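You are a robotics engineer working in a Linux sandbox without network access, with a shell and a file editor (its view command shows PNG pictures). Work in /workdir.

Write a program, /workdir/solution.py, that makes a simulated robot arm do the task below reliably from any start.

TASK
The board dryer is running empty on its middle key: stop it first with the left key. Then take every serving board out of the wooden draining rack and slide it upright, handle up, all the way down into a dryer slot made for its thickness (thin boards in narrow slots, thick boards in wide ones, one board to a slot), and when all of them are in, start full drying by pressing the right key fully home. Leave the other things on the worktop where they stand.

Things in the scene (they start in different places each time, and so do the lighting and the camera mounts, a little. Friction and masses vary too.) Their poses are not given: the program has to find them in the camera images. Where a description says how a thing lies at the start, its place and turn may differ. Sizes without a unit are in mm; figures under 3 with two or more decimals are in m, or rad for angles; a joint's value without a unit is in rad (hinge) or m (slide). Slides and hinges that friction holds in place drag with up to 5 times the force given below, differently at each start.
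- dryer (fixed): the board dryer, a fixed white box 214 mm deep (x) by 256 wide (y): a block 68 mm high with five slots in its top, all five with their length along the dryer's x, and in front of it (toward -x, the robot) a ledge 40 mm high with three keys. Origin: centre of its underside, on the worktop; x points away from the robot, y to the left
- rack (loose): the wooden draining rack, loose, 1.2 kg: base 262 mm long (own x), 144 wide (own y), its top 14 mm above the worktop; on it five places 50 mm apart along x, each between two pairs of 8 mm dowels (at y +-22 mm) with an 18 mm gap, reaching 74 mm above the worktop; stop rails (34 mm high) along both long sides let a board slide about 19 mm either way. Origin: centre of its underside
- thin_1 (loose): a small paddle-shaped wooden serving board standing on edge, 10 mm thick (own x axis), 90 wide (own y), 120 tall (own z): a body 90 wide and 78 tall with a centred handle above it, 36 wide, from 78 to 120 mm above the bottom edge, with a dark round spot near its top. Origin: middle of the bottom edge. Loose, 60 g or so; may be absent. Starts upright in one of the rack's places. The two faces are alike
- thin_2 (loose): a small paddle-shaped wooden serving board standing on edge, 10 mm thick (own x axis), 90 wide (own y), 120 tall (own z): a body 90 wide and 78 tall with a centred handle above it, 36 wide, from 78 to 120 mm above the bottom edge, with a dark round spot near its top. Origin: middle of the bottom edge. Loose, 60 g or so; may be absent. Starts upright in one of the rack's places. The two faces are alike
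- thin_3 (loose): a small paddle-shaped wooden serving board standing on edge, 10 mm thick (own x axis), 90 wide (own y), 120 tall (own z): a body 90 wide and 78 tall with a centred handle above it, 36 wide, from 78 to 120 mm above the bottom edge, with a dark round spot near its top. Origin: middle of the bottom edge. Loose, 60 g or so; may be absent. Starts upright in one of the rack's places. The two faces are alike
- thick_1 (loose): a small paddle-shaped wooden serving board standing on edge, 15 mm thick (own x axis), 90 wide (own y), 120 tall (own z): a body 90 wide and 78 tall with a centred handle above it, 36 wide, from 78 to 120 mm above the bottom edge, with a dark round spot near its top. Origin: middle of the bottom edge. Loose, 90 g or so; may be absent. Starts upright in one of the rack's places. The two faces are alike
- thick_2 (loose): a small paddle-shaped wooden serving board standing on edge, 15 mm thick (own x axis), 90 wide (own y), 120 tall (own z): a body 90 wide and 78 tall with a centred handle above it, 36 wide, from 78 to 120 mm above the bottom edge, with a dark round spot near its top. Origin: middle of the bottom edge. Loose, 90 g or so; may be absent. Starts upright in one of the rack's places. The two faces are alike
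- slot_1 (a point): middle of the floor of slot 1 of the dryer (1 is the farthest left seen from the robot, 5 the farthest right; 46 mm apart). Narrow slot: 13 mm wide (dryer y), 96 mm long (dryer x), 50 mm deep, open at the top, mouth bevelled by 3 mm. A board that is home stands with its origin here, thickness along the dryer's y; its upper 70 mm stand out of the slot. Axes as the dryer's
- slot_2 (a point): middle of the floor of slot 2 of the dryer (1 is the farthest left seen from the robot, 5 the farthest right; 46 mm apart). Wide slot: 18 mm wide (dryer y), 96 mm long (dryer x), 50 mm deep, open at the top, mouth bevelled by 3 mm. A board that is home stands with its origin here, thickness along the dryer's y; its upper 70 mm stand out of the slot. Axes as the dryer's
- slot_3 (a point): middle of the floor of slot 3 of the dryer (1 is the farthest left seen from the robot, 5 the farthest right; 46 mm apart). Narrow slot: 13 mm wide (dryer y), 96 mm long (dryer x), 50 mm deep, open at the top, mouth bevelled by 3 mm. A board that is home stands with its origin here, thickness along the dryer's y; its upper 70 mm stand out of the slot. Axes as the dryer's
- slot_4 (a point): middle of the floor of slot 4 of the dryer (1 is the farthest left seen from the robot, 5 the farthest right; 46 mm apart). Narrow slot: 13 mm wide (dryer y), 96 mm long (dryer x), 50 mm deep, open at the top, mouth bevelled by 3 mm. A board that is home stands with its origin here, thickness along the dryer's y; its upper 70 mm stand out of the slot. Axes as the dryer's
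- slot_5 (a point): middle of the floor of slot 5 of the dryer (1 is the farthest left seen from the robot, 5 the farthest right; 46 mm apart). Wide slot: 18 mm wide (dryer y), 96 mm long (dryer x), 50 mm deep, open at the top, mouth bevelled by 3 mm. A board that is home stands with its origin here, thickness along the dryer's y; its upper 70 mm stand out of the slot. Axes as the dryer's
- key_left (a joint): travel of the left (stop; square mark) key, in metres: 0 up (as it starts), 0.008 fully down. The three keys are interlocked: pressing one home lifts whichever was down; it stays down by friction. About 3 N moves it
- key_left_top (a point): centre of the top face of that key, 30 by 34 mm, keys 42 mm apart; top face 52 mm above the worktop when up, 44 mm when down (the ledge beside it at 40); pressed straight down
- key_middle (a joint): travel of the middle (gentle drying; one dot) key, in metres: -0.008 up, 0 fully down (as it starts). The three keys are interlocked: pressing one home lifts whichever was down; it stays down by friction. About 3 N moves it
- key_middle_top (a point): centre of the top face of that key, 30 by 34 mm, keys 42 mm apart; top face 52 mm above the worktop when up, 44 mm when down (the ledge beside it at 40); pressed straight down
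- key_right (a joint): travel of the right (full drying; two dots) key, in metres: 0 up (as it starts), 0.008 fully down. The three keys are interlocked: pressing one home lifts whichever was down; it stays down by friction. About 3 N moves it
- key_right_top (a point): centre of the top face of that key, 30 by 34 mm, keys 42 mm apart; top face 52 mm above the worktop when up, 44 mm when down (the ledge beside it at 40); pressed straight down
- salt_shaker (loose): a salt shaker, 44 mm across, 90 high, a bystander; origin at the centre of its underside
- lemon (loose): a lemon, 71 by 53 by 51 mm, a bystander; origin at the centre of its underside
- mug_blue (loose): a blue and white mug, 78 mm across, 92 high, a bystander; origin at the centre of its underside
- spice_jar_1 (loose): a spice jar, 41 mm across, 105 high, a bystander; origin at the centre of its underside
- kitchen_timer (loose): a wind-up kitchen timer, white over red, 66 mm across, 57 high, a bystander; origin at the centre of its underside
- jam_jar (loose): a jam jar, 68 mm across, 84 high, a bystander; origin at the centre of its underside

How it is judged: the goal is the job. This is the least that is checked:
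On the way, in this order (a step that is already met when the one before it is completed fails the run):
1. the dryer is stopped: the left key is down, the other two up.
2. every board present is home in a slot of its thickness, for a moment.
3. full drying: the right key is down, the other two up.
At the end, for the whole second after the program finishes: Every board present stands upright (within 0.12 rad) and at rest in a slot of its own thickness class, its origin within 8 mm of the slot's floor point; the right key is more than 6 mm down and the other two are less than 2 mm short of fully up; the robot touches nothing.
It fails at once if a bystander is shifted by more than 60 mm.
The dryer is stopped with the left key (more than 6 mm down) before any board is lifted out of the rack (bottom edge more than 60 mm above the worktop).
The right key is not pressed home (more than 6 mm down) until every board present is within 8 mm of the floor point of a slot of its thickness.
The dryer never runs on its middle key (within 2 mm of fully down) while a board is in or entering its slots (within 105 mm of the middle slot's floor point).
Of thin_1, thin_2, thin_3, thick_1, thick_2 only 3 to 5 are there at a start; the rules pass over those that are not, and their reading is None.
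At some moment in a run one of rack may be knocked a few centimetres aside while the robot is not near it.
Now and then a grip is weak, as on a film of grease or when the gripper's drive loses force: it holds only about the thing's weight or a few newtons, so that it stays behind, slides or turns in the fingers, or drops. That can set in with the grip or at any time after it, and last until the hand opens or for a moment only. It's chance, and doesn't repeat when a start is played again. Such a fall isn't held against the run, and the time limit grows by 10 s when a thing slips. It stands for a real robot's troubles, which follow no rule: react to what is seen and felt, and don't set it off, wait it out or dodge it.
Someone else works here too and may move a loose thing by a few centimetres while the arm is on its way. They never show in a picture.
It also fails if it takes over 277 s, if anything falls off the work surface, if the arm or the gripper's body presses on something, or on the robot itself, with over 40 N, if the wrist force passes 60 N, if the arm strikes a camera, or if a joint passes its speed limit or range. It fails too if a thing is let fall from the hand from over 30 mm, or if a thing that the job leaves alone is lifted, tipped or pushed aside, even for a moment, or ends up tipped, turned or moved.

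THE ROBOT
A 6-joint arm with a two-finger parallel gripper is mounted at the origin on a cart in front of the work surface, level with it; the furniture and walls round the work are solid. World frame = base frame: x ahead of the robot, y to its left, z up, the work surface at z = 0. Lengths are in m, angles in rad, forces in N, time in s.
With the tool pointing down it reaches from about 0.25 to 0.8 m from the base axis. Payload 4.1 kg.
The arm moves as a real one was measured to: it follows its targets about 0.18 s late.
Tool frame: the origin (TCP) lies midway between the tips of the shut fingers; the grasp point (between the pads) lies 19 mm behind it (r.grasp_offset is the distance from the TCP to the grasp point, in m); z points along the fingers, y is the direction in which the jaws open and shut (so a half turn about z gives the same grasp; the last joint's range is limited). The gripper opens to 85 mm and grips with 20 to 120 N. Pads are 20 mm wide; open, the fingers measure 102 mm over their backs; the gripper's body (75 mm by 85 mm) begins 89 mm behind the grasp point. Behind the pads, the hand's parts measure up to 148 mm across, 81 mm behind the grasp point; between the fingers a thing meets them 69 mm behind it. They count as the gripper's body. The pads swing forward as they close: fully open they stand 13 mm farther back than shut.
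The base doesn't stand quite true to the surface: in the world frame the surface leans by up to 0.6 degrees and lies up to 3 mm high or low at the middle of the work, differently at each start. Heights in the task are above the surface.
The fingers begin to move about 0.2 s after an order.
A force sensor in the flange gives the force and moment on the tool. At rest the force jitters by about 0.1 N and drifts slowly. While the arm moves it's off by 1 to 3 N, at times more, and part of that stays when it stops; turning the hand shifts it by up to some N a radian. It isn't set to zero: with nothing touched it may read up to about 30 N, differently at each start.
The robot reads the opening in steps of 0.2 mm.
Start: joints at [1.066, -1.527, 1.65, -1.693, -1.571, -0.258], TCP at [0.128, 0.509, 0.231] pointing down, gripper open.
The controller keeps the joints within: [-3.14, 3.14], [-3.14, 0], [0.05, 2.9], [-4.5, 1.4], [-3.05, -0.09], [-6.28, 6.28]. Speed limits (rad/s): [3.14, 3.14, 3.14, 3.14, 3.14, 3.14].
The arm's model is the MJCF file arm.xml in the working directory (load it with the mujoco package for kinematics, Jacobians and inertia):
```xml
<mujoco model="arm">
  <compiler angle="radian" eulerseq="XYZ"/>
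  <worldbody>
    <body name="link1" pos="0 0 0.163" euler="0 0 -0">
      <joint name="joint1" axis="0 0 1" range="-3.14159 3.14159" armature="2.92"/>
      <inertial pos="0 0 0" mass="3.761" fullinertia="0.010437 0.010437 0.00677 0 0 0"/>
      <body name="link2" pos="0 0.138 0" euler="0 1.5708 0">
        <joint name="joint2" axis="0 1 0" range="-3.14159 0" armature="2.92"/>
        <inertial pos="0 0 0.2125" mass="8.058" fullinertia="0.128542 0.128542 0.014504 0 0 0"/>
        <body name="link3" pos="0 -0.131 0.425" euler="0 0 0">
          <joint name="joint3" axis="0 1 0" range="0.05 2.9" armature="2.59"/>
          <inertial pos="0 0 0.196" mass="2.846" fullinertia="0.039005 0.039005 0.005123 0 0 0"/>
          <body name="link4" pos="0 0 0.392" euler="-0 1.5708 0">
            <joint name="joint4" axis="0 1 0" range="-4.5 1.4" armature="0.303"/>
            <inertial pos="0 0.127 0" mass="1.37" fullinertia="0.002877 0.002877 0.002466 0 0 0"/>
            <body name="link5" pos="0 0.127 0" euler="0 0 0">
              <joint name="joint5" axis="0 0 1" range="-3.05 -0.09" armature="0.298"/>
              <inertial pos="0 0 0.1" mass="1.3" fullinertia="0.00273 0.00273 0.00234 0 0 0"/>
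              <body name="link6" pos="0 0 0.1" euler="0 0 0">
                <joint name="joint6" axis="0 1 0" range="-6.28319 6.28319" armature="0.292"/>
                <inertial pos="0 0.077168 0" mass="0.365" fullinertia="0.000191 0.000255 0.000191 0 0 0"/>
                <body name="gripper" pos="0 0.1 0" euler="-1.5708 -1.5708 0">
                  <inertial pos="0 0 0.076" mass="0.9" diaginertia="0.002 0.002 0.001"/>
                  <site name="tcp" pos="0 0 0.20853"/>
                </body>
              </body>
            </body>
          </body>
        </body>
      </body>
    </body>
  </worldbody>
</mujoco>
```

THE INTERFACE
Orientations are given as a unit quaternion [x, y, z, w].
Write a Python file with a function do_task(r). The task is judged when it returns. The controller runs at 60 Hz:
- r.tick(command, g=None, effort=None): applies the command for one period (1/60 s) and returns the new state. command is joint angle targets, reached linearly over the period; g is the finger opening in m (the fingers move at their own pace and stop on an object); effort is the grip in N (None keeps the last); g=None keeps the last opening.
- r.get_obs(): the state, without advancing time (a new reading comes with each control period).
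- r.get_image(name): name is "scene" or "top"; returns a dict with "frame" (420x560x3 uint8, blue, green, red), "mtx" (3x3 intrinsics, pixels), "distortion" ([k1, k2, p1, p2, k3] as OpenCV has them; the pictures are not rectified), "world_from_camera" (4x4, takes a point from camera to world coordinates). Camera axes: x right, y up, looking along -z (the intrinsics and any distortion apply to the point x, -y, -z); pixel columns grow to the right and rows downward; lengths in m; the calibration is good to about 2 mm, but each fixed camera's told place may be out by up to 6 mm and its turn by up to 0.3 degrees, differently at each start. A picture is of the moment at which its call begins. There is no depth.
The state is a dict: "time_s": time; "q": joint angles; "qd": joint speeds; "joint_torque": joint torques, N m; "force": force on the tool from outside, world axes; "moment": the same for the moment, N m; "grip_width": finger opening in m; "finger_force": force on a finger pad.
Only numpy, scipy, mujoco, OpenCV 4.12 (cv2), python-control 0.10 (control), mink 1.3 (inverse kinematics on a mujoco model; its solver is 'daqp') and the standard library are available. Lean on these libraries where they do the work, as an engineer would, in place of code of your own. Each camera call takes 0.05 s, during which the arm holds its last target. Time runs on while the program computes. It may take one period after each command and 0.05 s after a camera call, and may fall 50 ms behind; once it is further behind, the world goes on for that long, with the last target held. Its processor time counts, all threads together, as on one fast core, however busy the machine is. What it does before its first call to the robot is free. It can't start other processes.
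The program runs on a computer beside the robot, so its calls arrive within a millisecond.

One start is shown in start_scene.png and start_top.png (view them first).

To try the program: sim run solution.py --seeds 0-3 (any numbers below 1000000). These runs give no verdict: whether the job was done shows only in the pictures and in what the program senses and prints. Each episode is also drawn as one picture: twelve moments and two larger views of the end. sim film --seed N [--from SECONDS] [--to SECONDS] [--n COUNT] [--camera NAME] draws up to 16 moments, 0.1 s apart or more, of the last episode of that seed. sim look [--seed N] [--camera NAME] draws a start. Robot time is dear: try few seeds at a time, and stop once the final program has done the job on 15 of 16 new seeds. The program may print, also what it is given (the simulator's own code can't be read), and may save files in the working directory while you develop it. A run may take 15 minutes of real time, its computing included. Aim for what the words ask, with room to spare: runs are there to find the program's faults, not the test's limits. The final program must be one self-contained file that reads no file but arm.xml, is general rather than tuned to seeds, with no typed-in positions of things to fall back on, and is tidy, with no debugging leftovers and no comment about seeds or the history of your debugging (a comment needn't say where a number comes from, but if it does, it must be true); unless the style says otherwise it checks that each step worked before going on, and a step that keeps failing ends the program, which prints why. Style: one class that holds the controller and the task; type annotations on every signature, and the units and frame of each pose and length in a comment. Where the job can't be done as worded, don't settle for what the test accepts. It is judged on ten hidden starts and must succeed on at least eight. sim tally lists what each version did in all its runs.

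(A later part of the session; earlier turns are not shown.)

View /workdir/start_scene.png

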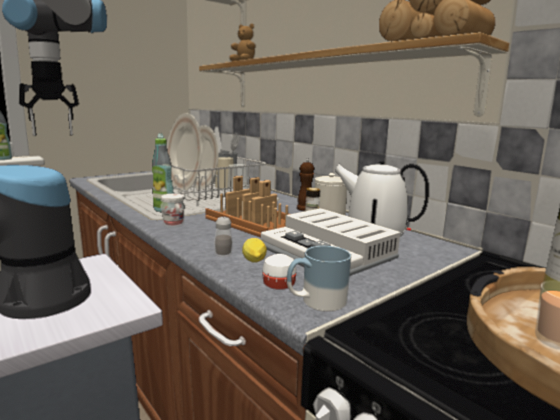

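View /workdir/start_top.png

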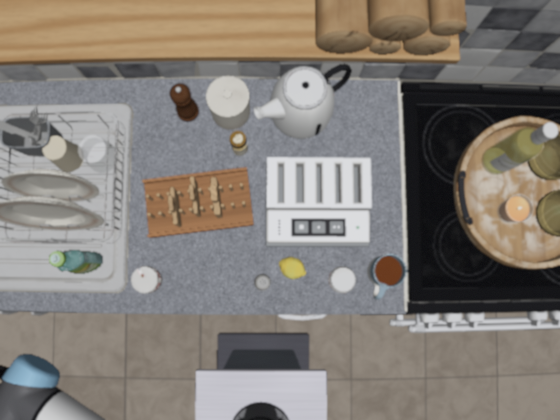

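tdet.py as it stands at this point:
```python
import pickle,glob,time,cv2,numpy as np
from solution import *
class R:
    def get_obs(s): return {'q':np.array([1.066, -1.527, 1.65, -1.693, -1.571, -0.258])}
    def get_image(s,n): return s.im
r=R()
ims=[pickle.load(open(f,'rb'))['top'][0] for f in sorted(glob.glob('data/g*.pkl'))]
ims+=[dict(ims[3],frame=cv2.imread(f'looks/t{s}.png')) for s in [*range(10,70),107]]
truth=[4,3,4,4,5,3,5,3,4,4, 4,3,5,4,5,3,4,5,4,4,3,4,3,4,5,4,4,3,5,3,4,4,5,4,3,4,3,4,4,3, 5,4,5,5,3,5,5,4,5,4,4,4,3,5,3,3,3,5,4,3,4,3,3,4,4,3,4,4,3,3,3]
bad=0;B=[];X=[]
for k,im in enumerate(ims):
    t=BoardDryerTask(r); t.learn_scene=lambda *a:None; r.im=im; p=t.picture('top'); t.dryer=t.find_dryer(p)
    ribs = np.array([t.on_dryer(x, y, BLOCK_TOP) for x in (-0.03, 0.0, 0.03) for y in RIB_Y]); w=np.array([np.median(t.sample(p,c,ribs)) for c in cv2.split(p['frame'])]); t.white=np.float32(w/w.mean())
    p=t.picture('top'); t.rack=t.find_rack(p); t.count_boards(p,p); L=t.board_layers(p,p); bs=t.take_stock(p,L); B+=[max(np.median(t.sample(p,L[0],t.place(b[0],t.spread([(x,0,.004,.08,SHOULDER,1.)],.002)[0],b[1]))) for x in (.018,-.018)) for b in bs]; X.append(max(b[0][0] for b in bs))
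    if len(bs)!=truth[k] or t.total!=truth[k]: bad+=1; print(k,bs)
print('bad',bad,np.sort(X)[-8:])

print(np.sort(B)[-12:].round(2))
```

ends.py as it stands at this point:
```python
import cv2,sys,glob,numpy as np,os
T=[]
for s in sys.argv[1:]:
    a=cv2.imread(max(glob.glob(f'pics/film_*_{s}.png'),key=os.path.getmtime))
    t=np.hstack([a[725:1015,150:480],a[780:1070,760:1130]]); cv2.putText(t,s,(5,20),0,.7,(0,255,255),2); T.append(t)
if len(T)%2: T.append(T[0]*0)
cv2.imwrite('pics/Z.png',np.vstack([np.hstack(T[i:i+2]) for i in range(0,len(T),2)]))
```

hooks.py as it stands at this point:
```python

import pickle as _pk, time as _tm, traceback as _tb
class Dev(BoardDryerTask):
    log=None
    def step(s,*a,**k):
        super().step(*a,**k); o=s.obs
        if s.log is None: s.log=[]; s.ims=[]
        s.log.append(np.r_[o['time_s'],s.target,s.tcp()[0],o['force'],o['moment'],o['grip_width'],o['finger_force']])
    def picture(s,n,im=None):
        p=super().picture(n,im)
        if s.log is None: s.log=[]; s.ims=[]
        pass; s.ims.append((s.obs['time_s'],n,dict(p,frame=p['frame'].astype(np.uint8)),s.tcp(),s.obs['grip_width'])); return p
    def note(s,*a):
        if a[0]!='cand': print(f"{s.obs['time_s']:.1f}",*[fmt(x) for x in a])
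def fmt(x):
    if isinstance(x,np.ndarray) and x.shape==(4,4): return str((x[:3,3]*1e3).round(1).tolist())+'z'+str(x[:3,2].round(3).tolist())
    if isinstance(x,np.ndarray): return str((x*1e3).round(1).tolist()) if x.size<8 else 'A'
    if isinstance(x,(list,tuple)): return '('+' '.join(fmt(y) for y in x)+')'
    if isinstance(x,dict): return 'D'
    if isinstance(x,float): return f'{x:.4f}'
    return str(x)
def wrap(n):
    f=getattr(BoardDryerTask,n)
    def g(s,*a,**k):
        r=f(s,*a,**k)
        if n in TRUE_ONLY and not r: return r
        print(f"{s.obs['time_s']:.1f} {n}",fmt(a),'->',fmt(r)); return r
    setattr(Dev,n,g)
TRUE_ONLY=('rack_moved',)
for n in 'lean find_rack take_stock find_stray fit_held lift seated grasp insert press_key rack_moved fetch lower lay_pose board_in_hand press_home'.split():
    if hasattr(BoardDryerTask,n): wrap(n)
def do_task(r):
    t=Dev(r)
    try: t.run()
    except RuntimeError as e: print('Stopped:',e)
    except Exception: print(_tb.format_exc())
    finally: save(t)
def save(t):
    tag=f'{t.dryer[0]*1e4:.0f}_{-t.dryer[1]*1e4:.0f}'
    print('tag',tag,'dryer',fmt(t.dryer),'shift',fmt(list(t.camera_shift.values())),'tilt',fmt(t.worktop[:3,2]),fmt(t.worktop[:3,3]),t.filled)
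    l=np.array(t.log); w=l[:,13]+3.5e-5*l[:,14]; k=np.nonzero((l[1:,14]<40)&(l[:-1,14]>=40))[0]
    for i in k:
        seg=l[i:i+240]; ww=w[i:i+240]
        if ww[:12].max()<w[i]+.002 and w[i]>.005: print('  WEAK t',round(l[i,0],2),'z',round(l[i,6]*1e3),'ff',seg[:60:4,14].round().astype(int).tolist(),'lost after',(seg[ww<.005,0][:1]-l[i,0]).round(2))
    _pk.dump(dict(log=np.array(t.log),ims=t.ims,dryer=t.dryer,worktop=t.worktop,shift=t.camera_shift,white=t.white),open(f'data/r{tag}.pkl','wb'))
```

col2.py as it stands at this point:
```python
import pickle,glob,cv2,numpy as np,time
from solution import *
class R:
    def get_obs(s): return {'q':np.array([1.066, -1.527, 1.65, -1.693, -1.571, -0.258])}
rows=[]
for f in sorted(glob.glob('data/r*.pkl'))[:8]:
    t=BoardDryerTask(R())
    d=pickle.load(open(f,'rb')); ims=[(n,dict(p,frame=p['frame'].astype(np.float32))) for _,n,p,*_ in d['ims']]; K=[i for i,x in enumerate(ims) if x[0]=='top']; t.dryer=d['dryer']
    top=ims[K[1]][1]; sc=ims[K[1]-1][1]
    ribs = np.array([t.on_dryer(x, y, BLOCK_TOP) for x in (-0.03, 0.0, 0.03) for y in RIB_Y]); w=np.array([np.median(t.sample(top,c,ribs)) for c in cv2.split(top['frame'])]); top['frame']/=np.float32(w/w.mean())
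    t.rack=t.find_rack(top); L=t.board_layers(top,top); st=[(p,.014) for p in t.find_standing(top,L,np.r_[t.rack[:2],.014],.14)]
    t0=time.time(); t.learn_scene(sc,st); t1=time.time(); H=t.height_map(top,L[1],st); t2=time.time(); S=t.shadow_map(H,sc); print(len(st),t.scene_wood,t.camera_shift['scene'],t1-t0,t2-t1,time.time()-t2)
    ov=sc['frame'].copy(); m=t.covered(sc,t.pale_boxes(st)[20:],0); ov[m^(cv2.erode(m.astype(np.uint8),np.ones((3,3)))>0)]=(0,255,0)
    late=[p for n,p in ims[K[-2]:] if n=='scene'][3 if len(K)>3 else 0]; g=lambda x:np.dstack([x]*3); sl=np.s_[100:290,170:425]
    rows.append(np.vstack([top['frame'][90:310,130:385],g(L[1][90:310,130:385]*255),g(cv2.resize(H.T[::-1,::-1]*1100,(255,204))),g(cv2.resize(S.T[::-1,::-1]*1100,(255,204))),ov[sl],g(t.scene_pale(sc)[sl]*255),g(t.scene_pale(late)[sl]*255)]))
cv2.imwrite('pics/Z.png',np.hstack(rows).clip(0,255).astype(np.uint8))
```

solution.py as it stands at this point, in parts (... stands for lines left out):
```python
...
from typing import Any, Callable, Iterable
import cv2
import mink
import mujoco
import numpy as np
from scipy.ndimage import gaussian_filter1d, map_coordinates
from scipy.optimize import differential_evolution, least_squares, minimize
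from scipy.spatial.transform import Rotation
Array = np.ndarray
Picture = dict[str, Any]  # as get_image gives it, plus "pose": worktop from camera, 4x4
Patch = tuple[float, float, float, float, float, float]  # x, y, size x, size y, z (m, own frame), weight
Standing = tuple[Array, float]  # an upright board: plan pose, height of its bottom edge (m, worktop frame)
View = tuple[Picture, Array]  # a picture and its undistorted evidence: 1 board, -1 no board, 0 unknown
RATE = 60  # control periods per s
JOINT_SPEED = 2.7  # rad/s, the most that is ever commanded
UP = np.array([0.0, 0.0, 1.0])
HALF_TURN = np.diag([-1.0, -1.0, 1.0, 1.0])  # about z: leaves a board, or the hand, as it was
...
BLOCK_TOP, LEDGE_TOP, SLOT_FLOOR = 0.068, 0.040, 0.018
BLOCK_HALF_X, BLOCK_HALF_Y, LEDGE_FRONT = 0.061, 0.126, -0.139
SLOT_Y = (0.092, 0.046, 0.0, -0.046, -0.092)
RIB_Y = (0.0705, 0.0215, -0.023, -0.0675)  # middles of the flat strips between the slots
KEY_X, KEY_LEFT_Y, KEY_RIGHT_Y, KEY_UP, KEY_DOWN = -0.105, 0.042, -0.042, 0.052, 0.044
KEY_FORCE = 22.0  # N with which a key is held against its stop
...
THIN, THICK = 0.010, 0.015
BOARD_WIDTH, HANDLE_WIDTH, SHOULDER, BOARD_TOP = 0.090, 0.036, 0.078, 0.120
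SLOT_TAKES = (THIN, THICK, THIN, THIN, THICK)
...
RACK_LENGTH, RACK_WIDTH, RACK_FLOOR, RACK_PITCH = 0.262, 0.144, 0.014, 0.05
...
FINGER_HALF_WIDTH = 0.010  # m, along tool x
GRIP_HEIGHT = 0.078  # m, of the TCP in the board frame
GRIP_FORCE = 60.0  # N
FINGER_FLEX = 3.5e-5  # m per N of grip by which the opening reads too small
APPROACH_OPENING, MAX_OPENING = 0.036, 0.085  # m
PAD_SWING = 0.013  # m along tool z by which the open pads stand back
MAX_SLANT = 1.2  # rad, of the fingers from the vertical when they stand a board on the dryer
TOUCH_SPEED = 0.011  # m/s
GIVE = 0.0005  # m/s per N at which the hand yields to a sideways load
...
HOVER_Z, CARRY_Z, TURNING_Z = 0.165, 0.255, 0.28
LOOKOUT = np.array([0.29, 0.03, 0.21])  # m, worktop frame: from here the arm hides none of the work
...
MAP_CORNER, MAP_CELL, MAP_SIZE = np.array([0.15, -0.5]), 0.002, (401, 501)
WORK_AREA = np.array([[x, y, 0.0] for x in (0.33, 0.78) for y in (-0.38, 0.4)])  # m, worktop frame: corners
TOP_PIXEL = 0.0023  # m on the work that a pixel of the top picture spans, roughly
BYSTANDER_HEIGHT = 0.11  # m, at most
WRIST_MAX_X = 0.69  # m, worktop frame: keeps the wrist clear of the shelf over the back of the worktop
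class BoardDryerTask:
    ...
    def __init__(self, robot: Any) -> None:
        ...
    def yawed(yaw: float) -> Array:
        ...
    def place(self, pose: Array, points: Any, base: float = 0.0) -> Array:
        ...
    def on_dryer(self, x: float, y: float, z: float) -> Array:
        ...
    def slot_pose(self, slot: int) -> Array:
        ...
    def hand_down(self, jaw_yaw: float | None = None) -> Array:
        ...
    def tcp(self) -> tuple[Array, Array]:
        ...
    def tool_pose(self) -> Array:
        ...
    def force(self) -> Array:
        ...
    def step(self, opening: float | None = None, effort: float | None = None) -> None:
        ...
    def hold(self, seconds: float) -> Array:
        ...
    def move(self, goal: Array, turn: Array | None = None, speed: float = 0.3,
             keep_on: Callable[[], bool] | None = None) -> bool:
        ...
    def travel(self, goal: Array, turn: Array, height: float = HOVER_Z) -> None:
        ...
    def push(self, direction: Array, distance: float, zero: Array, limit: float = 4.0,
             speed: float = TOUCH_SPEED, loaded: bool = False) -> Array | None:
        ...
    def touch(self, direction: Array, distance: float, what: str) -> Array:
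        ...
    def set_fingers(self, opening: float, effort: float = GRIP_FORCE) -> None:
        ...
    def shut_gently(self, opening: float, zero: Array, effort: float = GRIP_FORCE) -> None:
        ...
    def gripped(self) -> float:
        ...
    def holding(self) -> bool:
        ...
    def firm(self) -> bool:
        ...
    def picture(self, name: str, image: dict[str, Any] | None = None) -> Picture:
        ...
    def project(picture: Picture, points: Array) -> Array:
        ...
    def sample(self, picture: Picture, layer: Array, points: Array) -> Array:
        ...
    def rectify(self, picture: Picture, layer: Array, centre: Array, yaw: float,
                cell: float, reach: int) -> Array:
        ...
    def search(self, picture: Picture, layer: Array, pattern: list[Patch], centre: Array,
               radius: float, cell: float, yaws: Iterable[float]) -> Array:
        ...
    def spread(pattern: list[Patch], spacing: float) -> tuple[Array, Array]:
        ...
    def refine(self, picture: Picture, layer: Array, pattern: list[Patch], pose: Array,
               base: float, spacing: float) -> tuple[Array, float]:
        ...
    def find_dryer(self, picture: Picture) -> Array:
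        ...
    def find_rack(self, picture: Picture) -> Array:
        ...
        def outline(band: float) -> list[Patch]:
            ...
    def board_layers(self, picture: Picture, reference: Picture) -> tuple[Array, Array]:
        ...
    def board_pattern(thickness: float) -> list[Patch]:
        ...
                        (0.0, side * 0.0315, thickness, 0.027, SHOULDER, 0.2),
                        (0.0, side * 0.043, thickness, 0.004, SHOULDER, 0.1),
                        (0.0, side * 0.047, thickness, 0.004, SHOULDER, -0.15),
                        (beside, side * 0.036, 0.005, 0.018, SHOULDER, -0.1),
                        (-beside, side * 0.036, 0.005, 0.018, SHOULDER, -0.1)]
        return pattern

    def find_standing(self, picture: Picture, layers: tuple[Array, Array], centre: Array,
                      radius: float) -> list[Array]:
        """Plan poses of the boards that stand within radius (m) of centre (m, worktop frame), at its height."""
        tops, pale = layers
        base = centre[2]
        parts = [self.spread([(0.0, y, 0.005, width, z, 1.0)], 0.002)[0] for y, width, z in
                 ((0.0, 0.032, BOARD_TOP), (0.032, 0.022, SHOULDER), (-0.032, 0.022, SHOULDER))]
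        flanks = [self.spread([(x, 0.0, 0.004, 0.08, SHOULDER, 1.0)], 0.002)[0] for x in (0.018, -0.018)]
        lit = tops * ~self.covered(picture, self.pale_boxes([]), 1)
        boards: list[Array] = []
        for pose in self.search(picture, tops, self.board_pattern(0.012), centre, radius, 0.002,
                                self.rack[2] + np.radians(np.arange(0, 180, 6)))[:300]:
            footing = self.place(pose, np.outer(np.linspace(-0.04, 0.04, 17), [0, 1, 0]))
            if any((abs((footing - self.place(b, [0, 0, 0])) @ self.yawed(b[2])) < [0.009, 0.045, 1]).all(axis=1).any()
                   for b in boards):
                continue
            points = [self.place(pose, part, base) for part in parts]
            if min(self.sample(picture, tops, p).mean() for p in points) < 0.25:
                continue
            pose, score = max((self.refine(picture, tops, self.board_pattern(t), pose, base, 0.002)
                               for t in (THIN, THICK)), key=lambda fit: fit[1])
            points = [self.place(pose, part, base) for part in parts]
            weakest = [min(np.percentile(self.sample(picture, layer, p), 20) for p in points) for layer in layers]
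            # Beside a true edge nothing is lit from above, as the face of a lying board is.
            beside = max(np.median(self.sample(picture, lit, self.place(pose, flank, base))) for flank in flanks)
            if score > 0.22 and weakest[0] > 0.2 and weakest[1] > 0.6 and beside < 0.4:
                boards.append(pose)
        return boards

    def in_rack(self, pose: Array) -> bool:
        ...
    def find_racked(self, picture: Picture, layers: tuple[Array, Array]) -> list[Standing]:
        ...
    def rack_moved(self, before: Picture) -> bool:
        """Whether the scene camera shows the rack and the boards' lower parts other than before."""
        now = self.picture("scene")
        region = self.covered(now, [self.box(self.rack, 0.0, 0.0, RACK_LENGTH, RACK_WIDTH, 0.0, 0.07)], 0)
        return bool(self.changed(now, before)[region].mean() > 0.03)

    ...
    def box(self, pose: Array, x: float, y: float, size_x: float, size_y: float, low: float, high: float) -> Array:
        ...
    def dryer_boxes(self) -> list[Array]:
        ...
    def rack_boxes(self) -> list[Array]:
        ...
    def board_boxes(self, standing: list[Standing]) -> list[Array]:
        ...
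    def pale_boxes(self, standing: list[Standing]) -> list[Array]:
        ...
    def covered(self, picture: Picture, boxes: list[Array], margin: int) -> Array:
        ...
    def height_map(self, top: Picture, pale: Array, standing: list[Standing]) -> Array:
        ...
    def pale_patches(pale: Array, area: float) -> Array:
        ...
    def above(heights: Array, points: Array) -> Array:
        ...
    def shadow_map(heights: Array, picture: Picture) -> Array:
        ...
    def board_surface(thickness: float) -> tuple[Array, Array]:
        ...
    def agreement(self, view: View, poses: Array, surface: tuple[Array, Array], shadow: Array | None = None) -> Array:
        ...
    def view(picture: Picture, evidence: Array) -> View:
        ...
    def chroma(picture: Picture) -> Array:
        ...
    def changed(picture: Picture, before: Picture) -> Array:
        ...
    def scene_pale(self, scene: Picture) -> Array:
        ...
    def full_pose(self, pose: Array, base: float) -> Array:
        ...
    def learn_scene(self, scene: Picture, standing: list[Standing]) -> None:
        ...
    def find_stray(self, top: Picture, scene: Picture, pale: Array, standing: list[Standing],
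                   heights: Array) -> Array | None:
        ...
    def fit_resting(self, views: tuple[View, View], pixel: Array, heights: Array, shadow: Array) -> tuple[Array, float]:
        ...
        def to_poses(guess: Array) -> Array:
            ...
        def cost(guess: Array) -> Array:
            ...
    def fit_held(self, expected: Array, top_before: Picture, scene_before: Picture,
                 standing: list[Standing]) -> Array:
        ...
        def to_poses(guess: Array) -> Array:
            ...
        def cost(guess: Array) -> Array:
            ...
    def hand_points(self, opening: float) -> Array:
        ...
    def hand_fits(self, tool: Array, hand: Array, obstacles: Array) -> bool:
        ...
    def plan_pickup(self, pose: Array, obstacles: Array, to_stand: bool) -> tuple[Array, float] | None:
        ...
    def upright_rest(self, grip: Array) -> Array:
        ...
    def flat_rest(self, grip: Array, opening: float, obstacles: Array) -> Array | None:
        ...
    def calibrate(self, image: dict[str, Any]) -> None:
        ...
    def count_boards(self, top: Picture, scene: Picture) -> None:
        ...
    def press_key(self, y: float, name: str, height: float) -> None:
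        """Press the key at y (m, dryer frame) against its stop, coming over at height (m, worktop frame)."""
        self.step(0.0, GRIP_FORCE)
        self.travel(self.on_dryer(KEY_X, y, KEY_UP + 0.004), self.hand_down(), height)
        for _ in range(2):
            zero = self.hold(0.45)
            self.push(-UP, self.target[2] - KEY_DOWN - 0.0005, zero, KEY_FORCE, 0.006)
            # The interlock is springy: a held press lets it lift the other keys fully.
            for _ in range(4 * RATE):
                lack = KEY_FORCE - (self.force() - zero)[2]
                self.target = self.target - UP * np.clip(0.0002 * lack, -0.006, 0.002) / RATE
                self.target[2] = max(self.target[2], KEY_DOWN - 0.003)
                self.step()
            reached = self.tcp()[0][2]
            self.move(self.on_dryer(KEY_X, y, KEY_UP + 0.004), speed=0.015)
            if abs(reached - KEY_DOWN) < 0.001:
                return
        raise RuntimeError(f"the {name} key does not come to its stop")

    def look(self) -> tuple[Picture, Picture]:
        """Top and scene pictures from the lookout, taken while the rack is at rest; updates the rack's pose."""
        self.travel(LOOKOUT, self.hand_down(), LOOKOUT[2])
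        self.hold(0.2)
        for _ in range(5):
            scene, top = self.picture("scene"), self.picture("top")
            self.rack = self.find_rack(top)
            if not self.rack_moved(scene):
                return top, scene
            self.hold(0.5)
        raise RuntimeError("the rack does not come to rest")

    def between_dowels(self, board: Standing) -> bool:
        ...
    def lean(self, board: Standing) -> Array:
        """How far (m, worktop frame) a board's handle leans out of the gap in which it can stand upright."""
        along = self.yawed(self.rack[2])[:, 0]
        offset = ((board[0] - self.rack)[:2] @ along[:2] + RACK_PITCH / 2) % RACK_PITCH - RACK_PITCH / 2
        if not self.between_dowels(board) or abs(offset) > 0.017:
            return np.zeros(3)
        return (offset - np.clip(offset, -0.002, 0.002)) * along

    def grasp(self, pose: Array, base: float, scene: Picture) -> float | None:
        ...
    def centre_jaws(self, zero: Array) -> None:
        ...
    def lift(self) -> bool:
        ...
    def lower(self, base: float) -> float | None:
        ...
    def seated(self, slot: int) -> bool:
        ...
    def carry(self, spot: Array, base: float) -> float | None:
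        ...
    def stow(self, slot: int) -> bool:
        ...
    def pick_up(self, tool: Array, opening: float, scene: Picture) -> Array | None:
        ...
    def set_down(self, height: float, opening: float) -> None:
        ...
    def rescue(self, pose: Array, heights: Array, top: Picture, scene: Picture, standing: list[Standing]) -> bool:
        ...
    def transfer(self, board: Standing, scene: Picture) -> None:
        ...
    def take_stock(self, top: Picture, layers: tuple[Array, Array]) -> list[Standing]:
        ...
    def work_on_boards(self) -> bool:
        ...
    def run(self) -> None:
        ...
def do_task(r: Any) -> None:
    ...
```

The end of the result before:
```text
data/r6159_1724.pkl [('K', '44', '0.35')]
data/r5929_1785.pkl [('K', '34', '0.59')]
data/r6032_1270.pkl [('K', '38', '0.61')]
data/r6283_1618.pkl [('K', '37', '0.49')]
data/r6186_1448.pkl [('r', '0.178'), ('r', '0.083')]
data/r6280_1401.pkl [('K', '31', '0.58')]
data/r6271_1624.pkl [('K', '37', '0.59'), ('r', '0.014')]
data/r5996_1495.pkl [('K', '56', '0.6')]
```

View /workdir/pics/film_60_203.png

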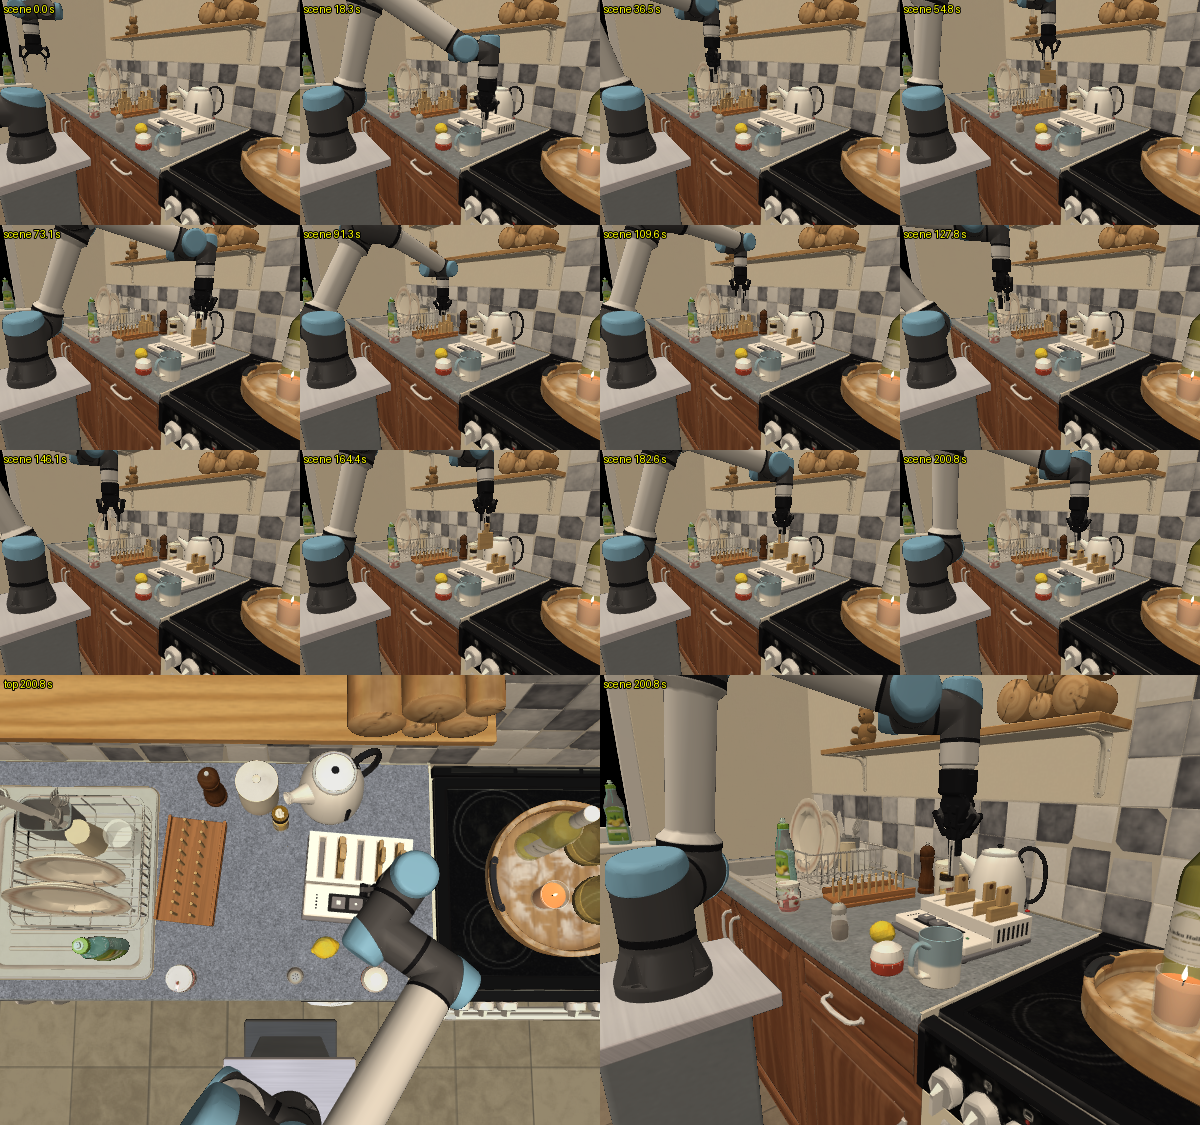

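```bash
cd /workdir && python - <<'E'
s=open('solution.py').read()
def rep(a,b):
    global s
    assert s.count(a)==1,a
    s=s.replace(a,b)
rep('''        """Whether the scene camera shows the rack and the boards' lower parts other than before."""''',
'''        """Whether the scene camera shows more change at the rack than boards rocking in it can cause."""''')
rep(".mean() > 0.03)",".mean() > 0.15)")
rep('''        for _ in range(5):
            scene, top''','''        for _ in range(20):
            scene, top''')
rep('''            footing = self.place(pose, np.outer(np.linspace(-0.04, 0.04, 17), [0, 1, 0]))
            if any((abs((footing - self.place(b, [0, 0, 0])) @ self.yawed(b[2])) < [0.009, 0.045, 1]).all(axis=1).any()
                   for b in boards):
                continue
''','''            if any(self.crowds(pose, other) for other in boards):
                continue
''')
rep('''            if score > 0.22 and weakest[0] > 0.2 and weakest[1] > 0.6 and beside < 0.4:
''','''            if (score > 0.22 and weakest[0] > 0.2 and weakest[1] > 0.6 and beside < 0.4
                    and not any(self.crowds(pose, other) for other in boards)):
''')
rep('''    def find_standing(''','''    def crowds(self, pose: Array, other: Array) -> bool:
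        """Whether two plan poses are too close for a board to stand at each."""
        footing = self.place(pose, np.outer(np.linspace(-0.04, 0.04, 17), [0, 1, 0]))
        x, y, _ = abs((footing - self.place(other, [0, 0, 0])) @ self.yawed(other[2])).T
        return bool(np.any((x < 0.009 + 0.009 * abs(np.cos(pose[2] - other[2]))) & (y < BOARD_WIDTH / 2)))

    def find_standing(''')
open('solution.py','w').write(s)
h=open('hooks.py').read().replace("'lean find_rack take_stock find","'pick_up take_stock find"); open('hooks.py','w').write(h)
E
awk 'length>120' solution.py; python tdet.py | head -2; cat > t4.py <<'E'
import pickle,glob,os,numpy as np,cv2,v3
import solution
class R:
    def get_obs(s): return {'q':np.array([1.066, -1.527, 1.65, -1.693, -1.571, -0.258])}
n=0
for f in sorted(glob.glob('data/r*.pkl'),key=os.path.getmtime):
    d=pickle.load(open(f,'rb')); ims=d['ims']; out=[]
    for b in [b for b in ims if b[1]=='top' and b[3][0][0]<.3 and b[0]>30]:
        p=dict(b[2],frame=b[2]['frame'].astype(np.float32)); c=[]
        for m in (v3,solution):
            t=m.BoardDryerTask(R()); t.rack=t.find_rack(p); c.append(len(t.find_racked(p,t.board_layers(p,p))))
        out.append(str(c[1]) if c[0]==c[1] else f'[{c[0]}>{c[1]}]')
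    print(f,' '.join(out))
E
python t4.py; cat solution.py hooks.py > dev.py; sim run dev.py --seeds 203
```

```text
bad 0 [0.66224012 0.66505046 0.66551172 0.66639311 0.67028489 0.67340318
 0.67349131 0.693952  ]
data/r6032_1271.pkl 4
data/r6159_1724.pkl 3 2 1 0
data/r6246_1424.pkl 3 2 1 0
data/r5929_1785.pkl 4 3 3 2 1 0
data/r6032_1270.pkl 3 3 2 1 0
data/r6275_1589.pkl 5 4 3 3 2 1 0
data/r6153_1387.pkl 3 2 1 0
data/r6118_1642.pkl 5 4 3 3 3 2 1 0
data/r6196_992.pkl 4 3 2 1 0
data/r6283_1618.pkl 3 3 3 2 1 0
data/r5903_1604.pkl 3 2 2 1 1 1 0 0 0 0
data/r6074_2178.pkl 4 3
data/r6186_1448.pkl 3 3 3 2 2 2 2 2 2 1 1 1 1 1 1
data/r6075_2178.pkl 4 3 2 1 0 0 0 0 0 0 0
data/r6280_1401.pkl 3 3 3 2 1 1 0
data/r6102_1268.pkl 
data/r6030_1678.pkl 
data/r6102_1269.pkl 
data/r6216_1740.pkl 2 2 2 2 1 0
data/r6062_1451.pkl 5 4 3 2 1 0
data/r6271_1624.pkl 4 4 3 3 2 1 0
data/r6232_1656.pkl 3 3
data/r5996_1495.pkl 3 [3>2] [3>2]
seed 203: ran (170.62 s, 4.39 s of it while the program computed)
  peaks (forces smoothed over 0.04 s; joint_speed as a share of its limit): {'wrist_N': 25.7, 'joint_speed': 0.69}; upsets: ['rack knocked at 25.2 s']
  printed:
    33.0 press_key (0.0420 left 0.0800) -> None
    35.1 take_stock (D (A A)) -> (([704.8, 228.9, -107.6] 0.0140) ([654.8, 227.8, -108.0] 0.0140) ([564.7, 273.8, 1481.4] 0.0140))
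    No handle where one was seen; looking again.
    39.0 grasp ([564.7, 273.8, 1481.4] 0.0140 D) -> None
    41.1 take_stock (D (A A)) -> (([704.8, 229.0, -107.2] 0.0140) ([654.8, 227.7, -108.1] 0.0140))
    41.1 find_stray (D D A (([704.8, 229.0, -107.2] 0.0140) ([654.8, 227.7, -108.1] 0.0140)) A) -> [571.6, 308.3, 15.4]z[-0.049, -0.429, 0.902]
    Standing a board on the dryer.
    55.2 pick_up ([567.0, 267.2, 92.5]z[0.026, 0.203, -0.979] 0.0520 D) -> [567.0, 267.2, 92.9]z[0.026, 0.203, -0.979]
    57.9 fit_held ([617.8, -232.8, 150.0]z[0.0, 0.0, 1.0] D D (([704.8, 229.0, -107.2] 0.0140) ([654.8, 227.7, -108.1] 0.0140))) -> [619.6, -220.8, 153.0]z[-0.01, -0.119, 0.993]
    58.7 fit_held ([617.8, -232.8, 150.0]z[0.0, 0.0, 1.0] D D (([704.8, 229.0, -107.2] 0.0140) ([654.8, 227.7, -108.1] 0.0140))) -> [617.2, -234.5, 150.5]z[0.002, 0.022, 1.0]
    67.0 take_stock (D (A A)) -> (([704.8, 228.9, -108.5] 0.0140) ([654.8, 227.7, -110.1] 0.0140) ([614.4, -237.7, 1517.9] 0.0680))
    74.3 grasp ([614.4, -237.7, 1517.9] 0.0680 D) -> 0.0100
    75.1 lift () -> True
    80.6 lower (0.0180) -> 0.0001
    83.4 take_stock (D (A A)) -> (([704.8, 228.9, -108.4] 0.0140) ([654.8, 227.7, -108.4] 0.0140))
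    91.4 grasp ([654.8, 227.7, -108.4] 0.0140 D) -> 0.0150
    The grip gave way while lifting.
    92.3 lift () -> False
    95.0 take_stock (D (A A)) -> (([702.8, 228.8, -107.6] 0.0140) ([652.8, 228.1, -107.6] 0.0140))
    102.9 grasp ([652.8, 228.1, -107.6] 0.0140 D) -> 0.0150
    104.1 lift () -> True
    111.0 lower (0.0180) -> 0.0000
    114.0 take_stock (D (A A)) -> (([700.9, 228.8, -113.0] 0.0140))
    Standing a board on the dryer.
    130.7 pick_up ([701.9, 228.7, 100.9]z[0.06, -0.007, -0.998] 0.0520 D) -> [701.9, 228.7, 101.2]z[0.06, -0.007, -0.998]
    133.5 fit_held ([624.9, -144.1, 150.0]z[0.0, 0.0, 1.0] D D ()) -> [626.9, -138.6, 151.8]z[-0.004, -0.053, 0.999]
    134.2 fit_held ([624.9, -144.1, 150.0]z[0.0, 0.0, 1.0] D D ()) -> [625.3, -144.3, 150.6]z[0.001, 0.01, 1.0]
    142.4 take_stock (D (A A)) -> (([619.3, -151.8, 1521.4] 0.0680))
    149.5 grasp ([619.3, -151.8, 1521.4] 0.0680 D) -> 0.0150
    150.4 lift () -> True
    155.8 lower (0.0180) -> 0.0003
    158.6 take_stock (D (A A)) -> ()
    158.6 find_stray (D D A () A) -> None
    168.3 press_key (-0.0420 right 0.1650) -> None
    Done: 3 boards are home and the right key is down.
    tag 6232_1656 dryer [623.2, -165.6, -80.2] shift ([-0.5, -9.0, 0.0] [-6.9, 6.1, 1.3]) tilt [-5.8, 5.6, 1000.0] [0.3, -0.3, -1.2] {1, 3, 4}
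      WEAK t 90.99 z 92 ff [60, 6, 2, 2, 2, 2, 2, 2, 2, 2, 2, 2, 2, 2, 2] lost after []
seed 203 drawn, picture: /workdir/pics/film_64_203.png
1 run
```

```bash
cd /workdir && sed -i 's/np.clip(offset, -0.002, 0.002)/np.clip(offset, -0.003, 0.003)/' solution.py; md5sum solution.py; sim run solution.py --seeds 300-307 && python ends.py 300 301 302 303 304 305 306 307
```

View /workdir/pics/Z.png

```text
cef492b75204097650b481e751d954be  solution.py
seed 300: ran (124.6 s, 3.68 s of it while the program computed)
  peaks (forces smoothed over 0.04 s; joint_speed as a share of its limit): {'wrist_N': 25.22, 'joint_speed': 0.72}
  printed:
    The grip gave way while lifting.
    The grip gave way while lifting.
    Done: 3 boards are home and the right key is down.
seed 301: ran (120.58 s, 2.77 s of it while the program computed)
  peaks (forces smoothed over 0.04 s; joint_speed as a share of its limit): {'wrist_N': 25.72, 'joint_speed': 0.73}
  printed:
    Done: 4 boards are home and the right key is down.
seed 302: ran (139.45 s, 3.6 s of it while the program computed)
  peaks (forces smoothed over 0.04 s; joint_speed as a share of its limit): {'wrist_N': 25.16, 'joint_speed': 0.69}
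  printed:
    Done: 5 boards are home and the right key is down.
seed 303: ran (119.06 s, 2.99 s of it while the program computed)
  peaks (forces smoothed over 0.04 s; joint_speed as a share of its limit): {'wrist_N': 25.39, 'joint_speed': 0.69}; upsets: ['rack knocked at 61.5 s']
  printed:
    Done: 4 boards are home and the right key is down.
seed 304: ran (104.36 s, 2.48 s of it while the program computed)
  peaks (forces smoothed over 0.04 s; joint_speed as a share of its limit): {'wrist_N': 25.48, 'joint_speed': 0.7}
  printed:
    Done: 3 boards are home and the right key is down.
seed 305: ran (102.67 s, 3.2 s of it while the program computed)
  peaks (forces smoothed over 0.04 s; joint_speed as a share of its limit): {'wrist_N': 24.96, 'joint_speed': 0.75}; upsets: ['rack knocked at 15.5 s']
  printed:
    Done: 3 boards are home and the right key is down.
seed 306: ran (102.68 s, 2.75 s of it while the program computed)
  peaks (forces smoothed over 0.04 s; joint_speed as a share of its limit): {'wrist_N': 25.23, 'joint_speed': 0.7}
  printed:
    Done: 3 boards are home and the right key is down.
seed 307: ran (146.56 s, 3.24 s of it while the program computed)
  peaks (forces smoothed over 0.04 s; joint_speed as a share of its limit): {'wrist_N': 24.8, 'joint_speed': 0.69}
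  printed:
    The board slipped in the fingers on its way.
    Done: 5 boards are home and the right key is down.
seed 300 drawn, picture: /workdir/pics/film_72_300.png
seed 301 drawn, picture: /workdir/pics/film_72_301.png
seed 302 drawn, picture: /workdir/pics/film_72_302.png
seed 303 drawn, picture: /workdir/pics/film_72_303.png
seed 304 drawn, picture: /workdir/pics/film_72_304.png
seed 305 drawn, picture: /workdir/pics/film_72_305.png
seed 306 drawn, picture: /workdir/pics/film_72_306.png
seed 307 drawn, picture: /workdir/pics/film_72_307.png
8 run
```

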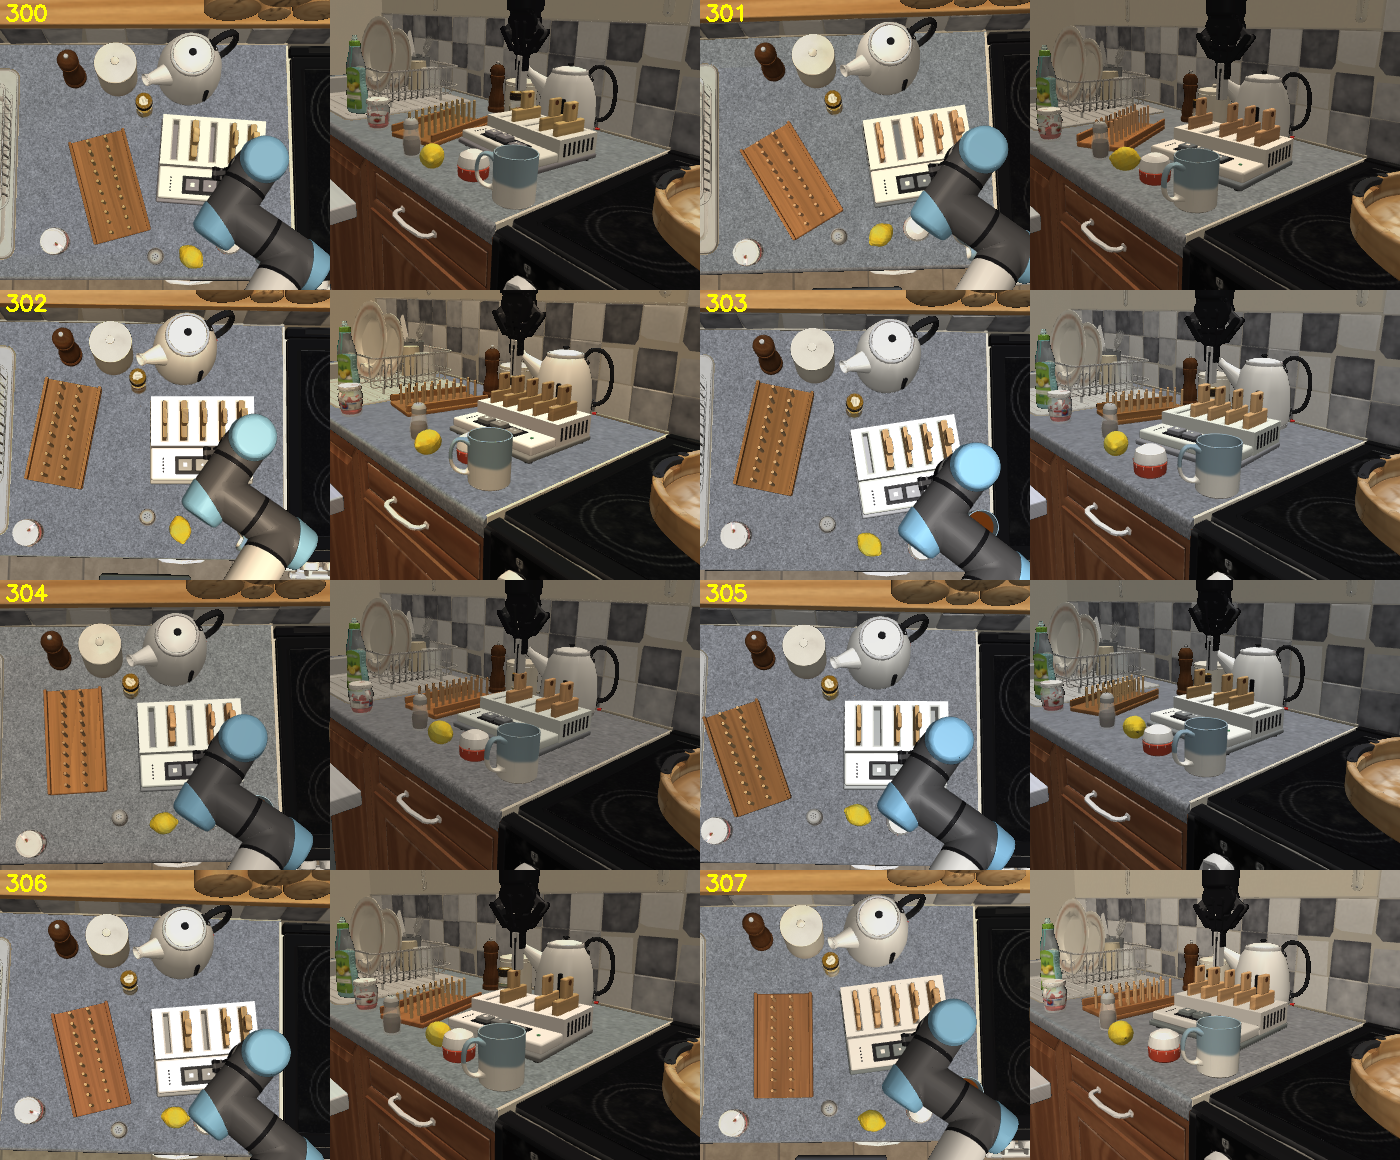

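```bash
cd /workdir && sim run solution.py --seeds 308-315 && python ends.py 308 309 310 311 312 313 314 315
```

View /workdir/pics/Z.png

```text
seed 308: ran (135.74 s, 3.41 s of it while the program computed)
  peaks (forces smoothed over 0.04 s; joint_speed as a share of its limit): {'wrist_N': 24.96, 'joint_speed': 0.69}; upsets: ['rack knocked at 14.1 s']
  printed:
    The grip gave way while lifting.
    Done: 4 boards are home and the right key is down.
seed 309: ran (98.89 s, 2.73 s of it while the program computed)
  peaks (forces smoothed over 0.04 s; joint_speed as a share of its limit): {'wrist_N': 25.6, 'joint_speed': 0.69}; upsets: ['rack knocked at 17.4 s']
  printed:
    Done: 3 boards are home and the right key is down.
seed 310: ran (130.32 s, 3.17 s of it while the program computed)
  peaks (forces smoothed over 0.04 s; joint_speed as a share of its limit): {'wrist_N': 24.18, 'joint_speed': 0.69}
  printed:
    The grip gave way while lifting.
    Done: 4 boards are home and the right key is down.
seed 311: ran (119.32 s, 3.75 s of it while the program computed)
  peaks (forces smoothed over 0.04 s; joint_speed as a share of its limit): {'wrist_N': 25.71, 'joint_speed': 0.77}; upsets: ['rack knocked at 46.8 s']
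  printed:
    Done: 4 boards are home and the right key is down.
seed 312: ran (132.05 s, 3.08 s of it while the program computed)
  peaks (forces smoothed over 0.04 s; joint_speed as a share of its limit): {'wrist_N': 24.97, 'joint_speed': 0.69}; upsets: ['rack knocked at 11.4 s']
  printed:
    The grip gave way while lifting.
    Done: 4 boards are home and the right key is down.
seed 313: ran (146.46 s, 3.39 s of it while the program computed)
  peaks (forces smoothed over 0.04 s; joint_speed as a share of its limit): {'wrist_N': 25.3, 'joint_speed': 0.69}; upsets: ['rack knocked at 28.4 s']
  printed:
    The board slipped in the fingers on its way.
    The grip gave way while lifting.
    The grip gave way while lifting.
    Done: 4 boards are home and the right key is down.
seed 314: ran (99.88 s, 2.47 s of it while the program computed)
  peaks (forces smoothed over 0.04 s; joint_speed as a share of its limit): {'wrist_N': 25.45, 'joint_speed': 0.69}; upsets: ['rack knocked at 32.4 s']
  printed:
    Done: 3 boards are home and the right key is down.
seed 315: ran (143.32 s, 3.33 s of it while the program computed)
  peaks (forces smoothed over 0.04 s; joint_speed as a share of its limit): {'wrist_N': 25.32, 'joint_speed': 0.69}; upsets: ['rack knocked at 9.9 s']
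  printed:
    The grip gave way while lifting.
    The grip gave way while lifting.
    Done: 4 boards are home and the right key is down.
seed 308 drawn, picture: /workdir/pics/film_80_308.png
seed 309 drawn, picture: /workdir/pics/film_80_309.png
seed 310 drawn, picture: /workdir/pics/film_80_310.png
seed 311 drawn, picture: /workdir/pics/film_80_311.png
seed 312 drawn, picture: /workdir/pics/film_80_312.png
seed 313 drawn, picture: /workdir/pics/film_80_313.png
seed 314 drawn, picture: /workdir/pics/film_80_314.png
seed 315 drawn, picture: /workdir/pics/film_80_315.png
8 run
```

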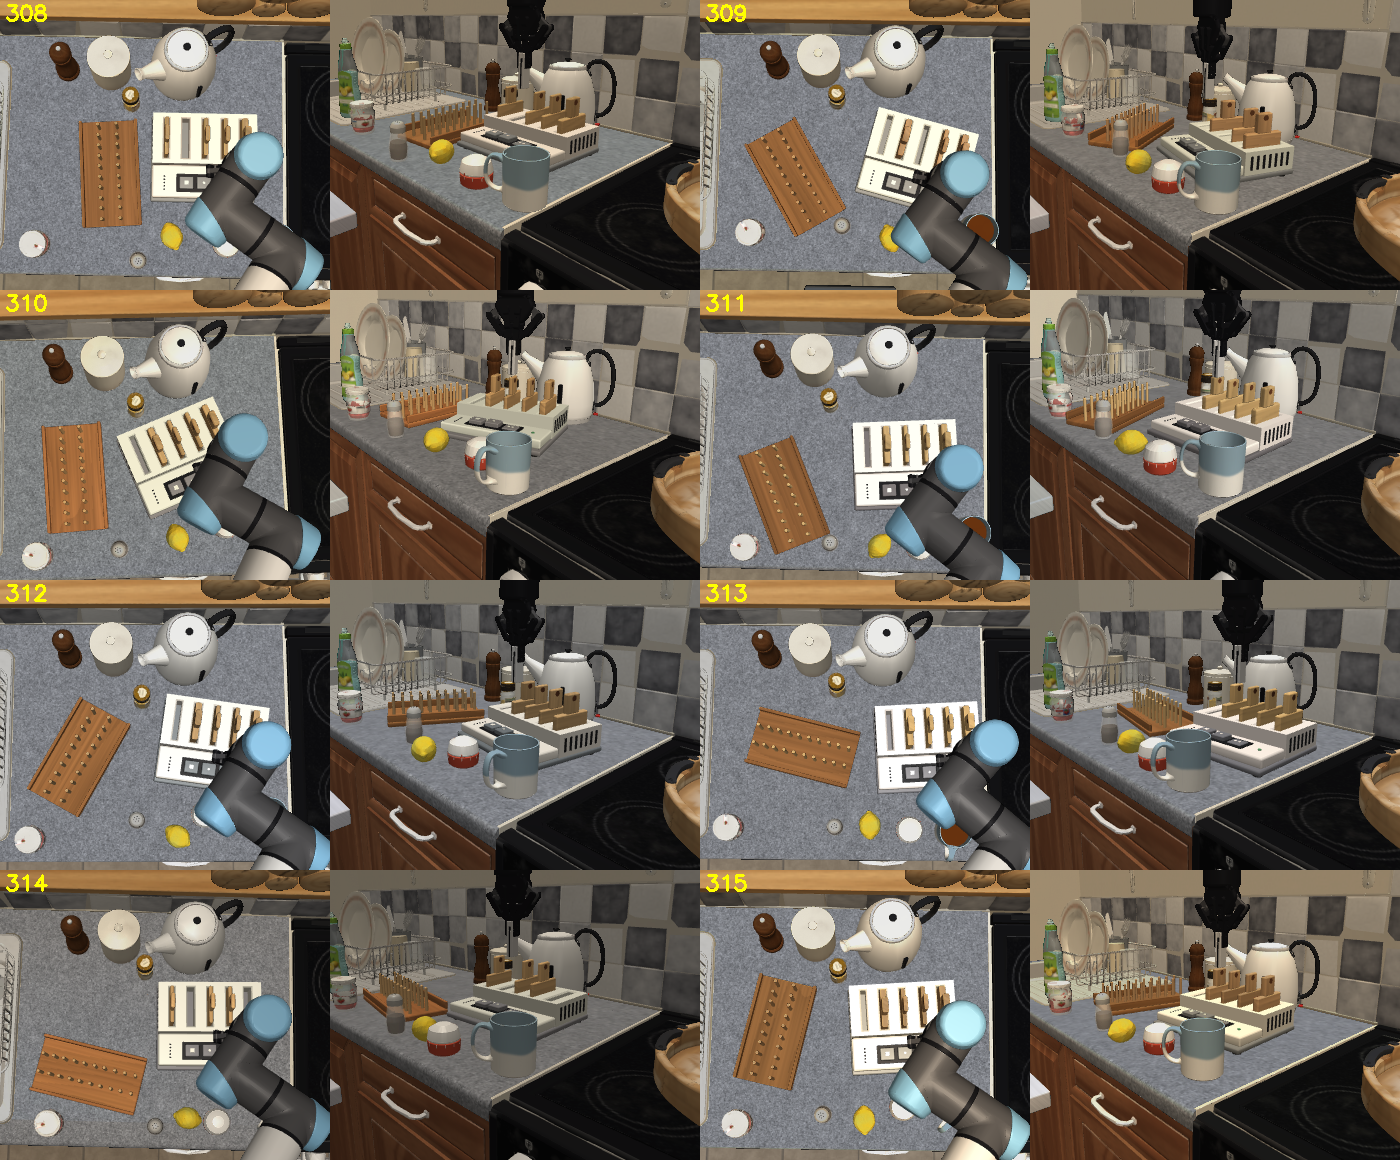

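```bash
cd /workdir && sim tally | tail -25; cp solution.py v4.py; sed -i 's/# The interlock is springy: a held press lets it lift the other keys fully./# The interlock is springy: the other keys rise farthest when this one is held against its stop./' solution.py; python - <<'E'
import ast,re
s=open('solution.py').read(); t=ast.parse(s)
print('same code:',ast.dump(t)==ast.dump(ast.parse(open('v4.py').read())),'| long lines:',sum(len(l)>120 for l in s.splitlines()))
for n in ast.walk(t):
    if isinstance(n,ast.FunctionDef):
        if n.returns is None or any(a.annotation is None and a.arg!='self' for a in n.args.args): print('untyped',n.name)
        if len(re.findall(r'\b'+n.name+r'\b',s))<2: print('used once',n.name)
for c in set(re.findall(r'\b[A-Z][A-Z_]{2,}\b',s)):
    if len(re.findall(r'\b'+c+r'\b',s))<2 and 'cv2.'+c not in s: print('unused',c)
print(re.findall(r'(?i)seed|debug|pickle|open\(',s))
E
```

```text
versions 1-12: 35 runs
version 13, dev.py: 1 runs, on seeds 22; peak wrist force 29 N, highest fall 70 mm, largest shift of a thing to be left alone 0 mm
version 14, dev.py: 2 runs, on seeds 1,22; peak wrist force 26 N, highest fall 0 mm, largest shift of a thing to be left alone 32 mm
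version 15, dev.py: 2 runs, on seeds 1,22; peak wrist force 26 N, highest fall 0 mm, largest shift of a thing to be left alone 32 mm
version 16, solution.py: 8 runs, on seeds 100-107; peak wrist force 26 N, highest fall 22 mm, largest shift of a thing to be left alone 58 mm
version 17, dev.py: 1 runs, on seeds 107; peak wrist force 39 N, highest fall 22 mm, largest shift of a thing to be left alone 32 mm
version 18, dev.py: 1 runs, on seeds 107; peak wrist force 25 N, highest fall 22 mm, largest shift of a thing to be left alone 32 mm
version 19, dev.py: 1 runs, on seeds 104; peak wrist force 26 N, highest fall 0 mm, largest shift of a thing to be left alone 51 mm
version 20, dev.py: 1 runs, on seeds 104; peak wrist force 26 N, highest fall 0 mm, largest shift of a thing to be left alone 44 mm
version 21, solution.py: 8 runs, on seeds 200-207; peak wrist force 26 N, highest fall 0 mm, largest shift of a thing to be left alone 57 mm
version 22, dev.py: 3 runs, on seeds 203,205-206; peak wrist force 26 N, highest fall 0 mm, largest shift of a thing to be left alone 57 mm
version 23, dev.py: 1 runs, on seeds 203; peak wrist force 26 N, highest fall 0 mm, largest shift of a thing to be left alone 42 mm
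version 24, solution.py as it stands: 16 runs, on seeds 300-315; peak wrist force 26 N, highest fall 0 mm, largest shift of a thing to be left alone 44 mm
same code: True | long lines: 0
used once do_task
used once __init__
unused ZYZ
[]
```

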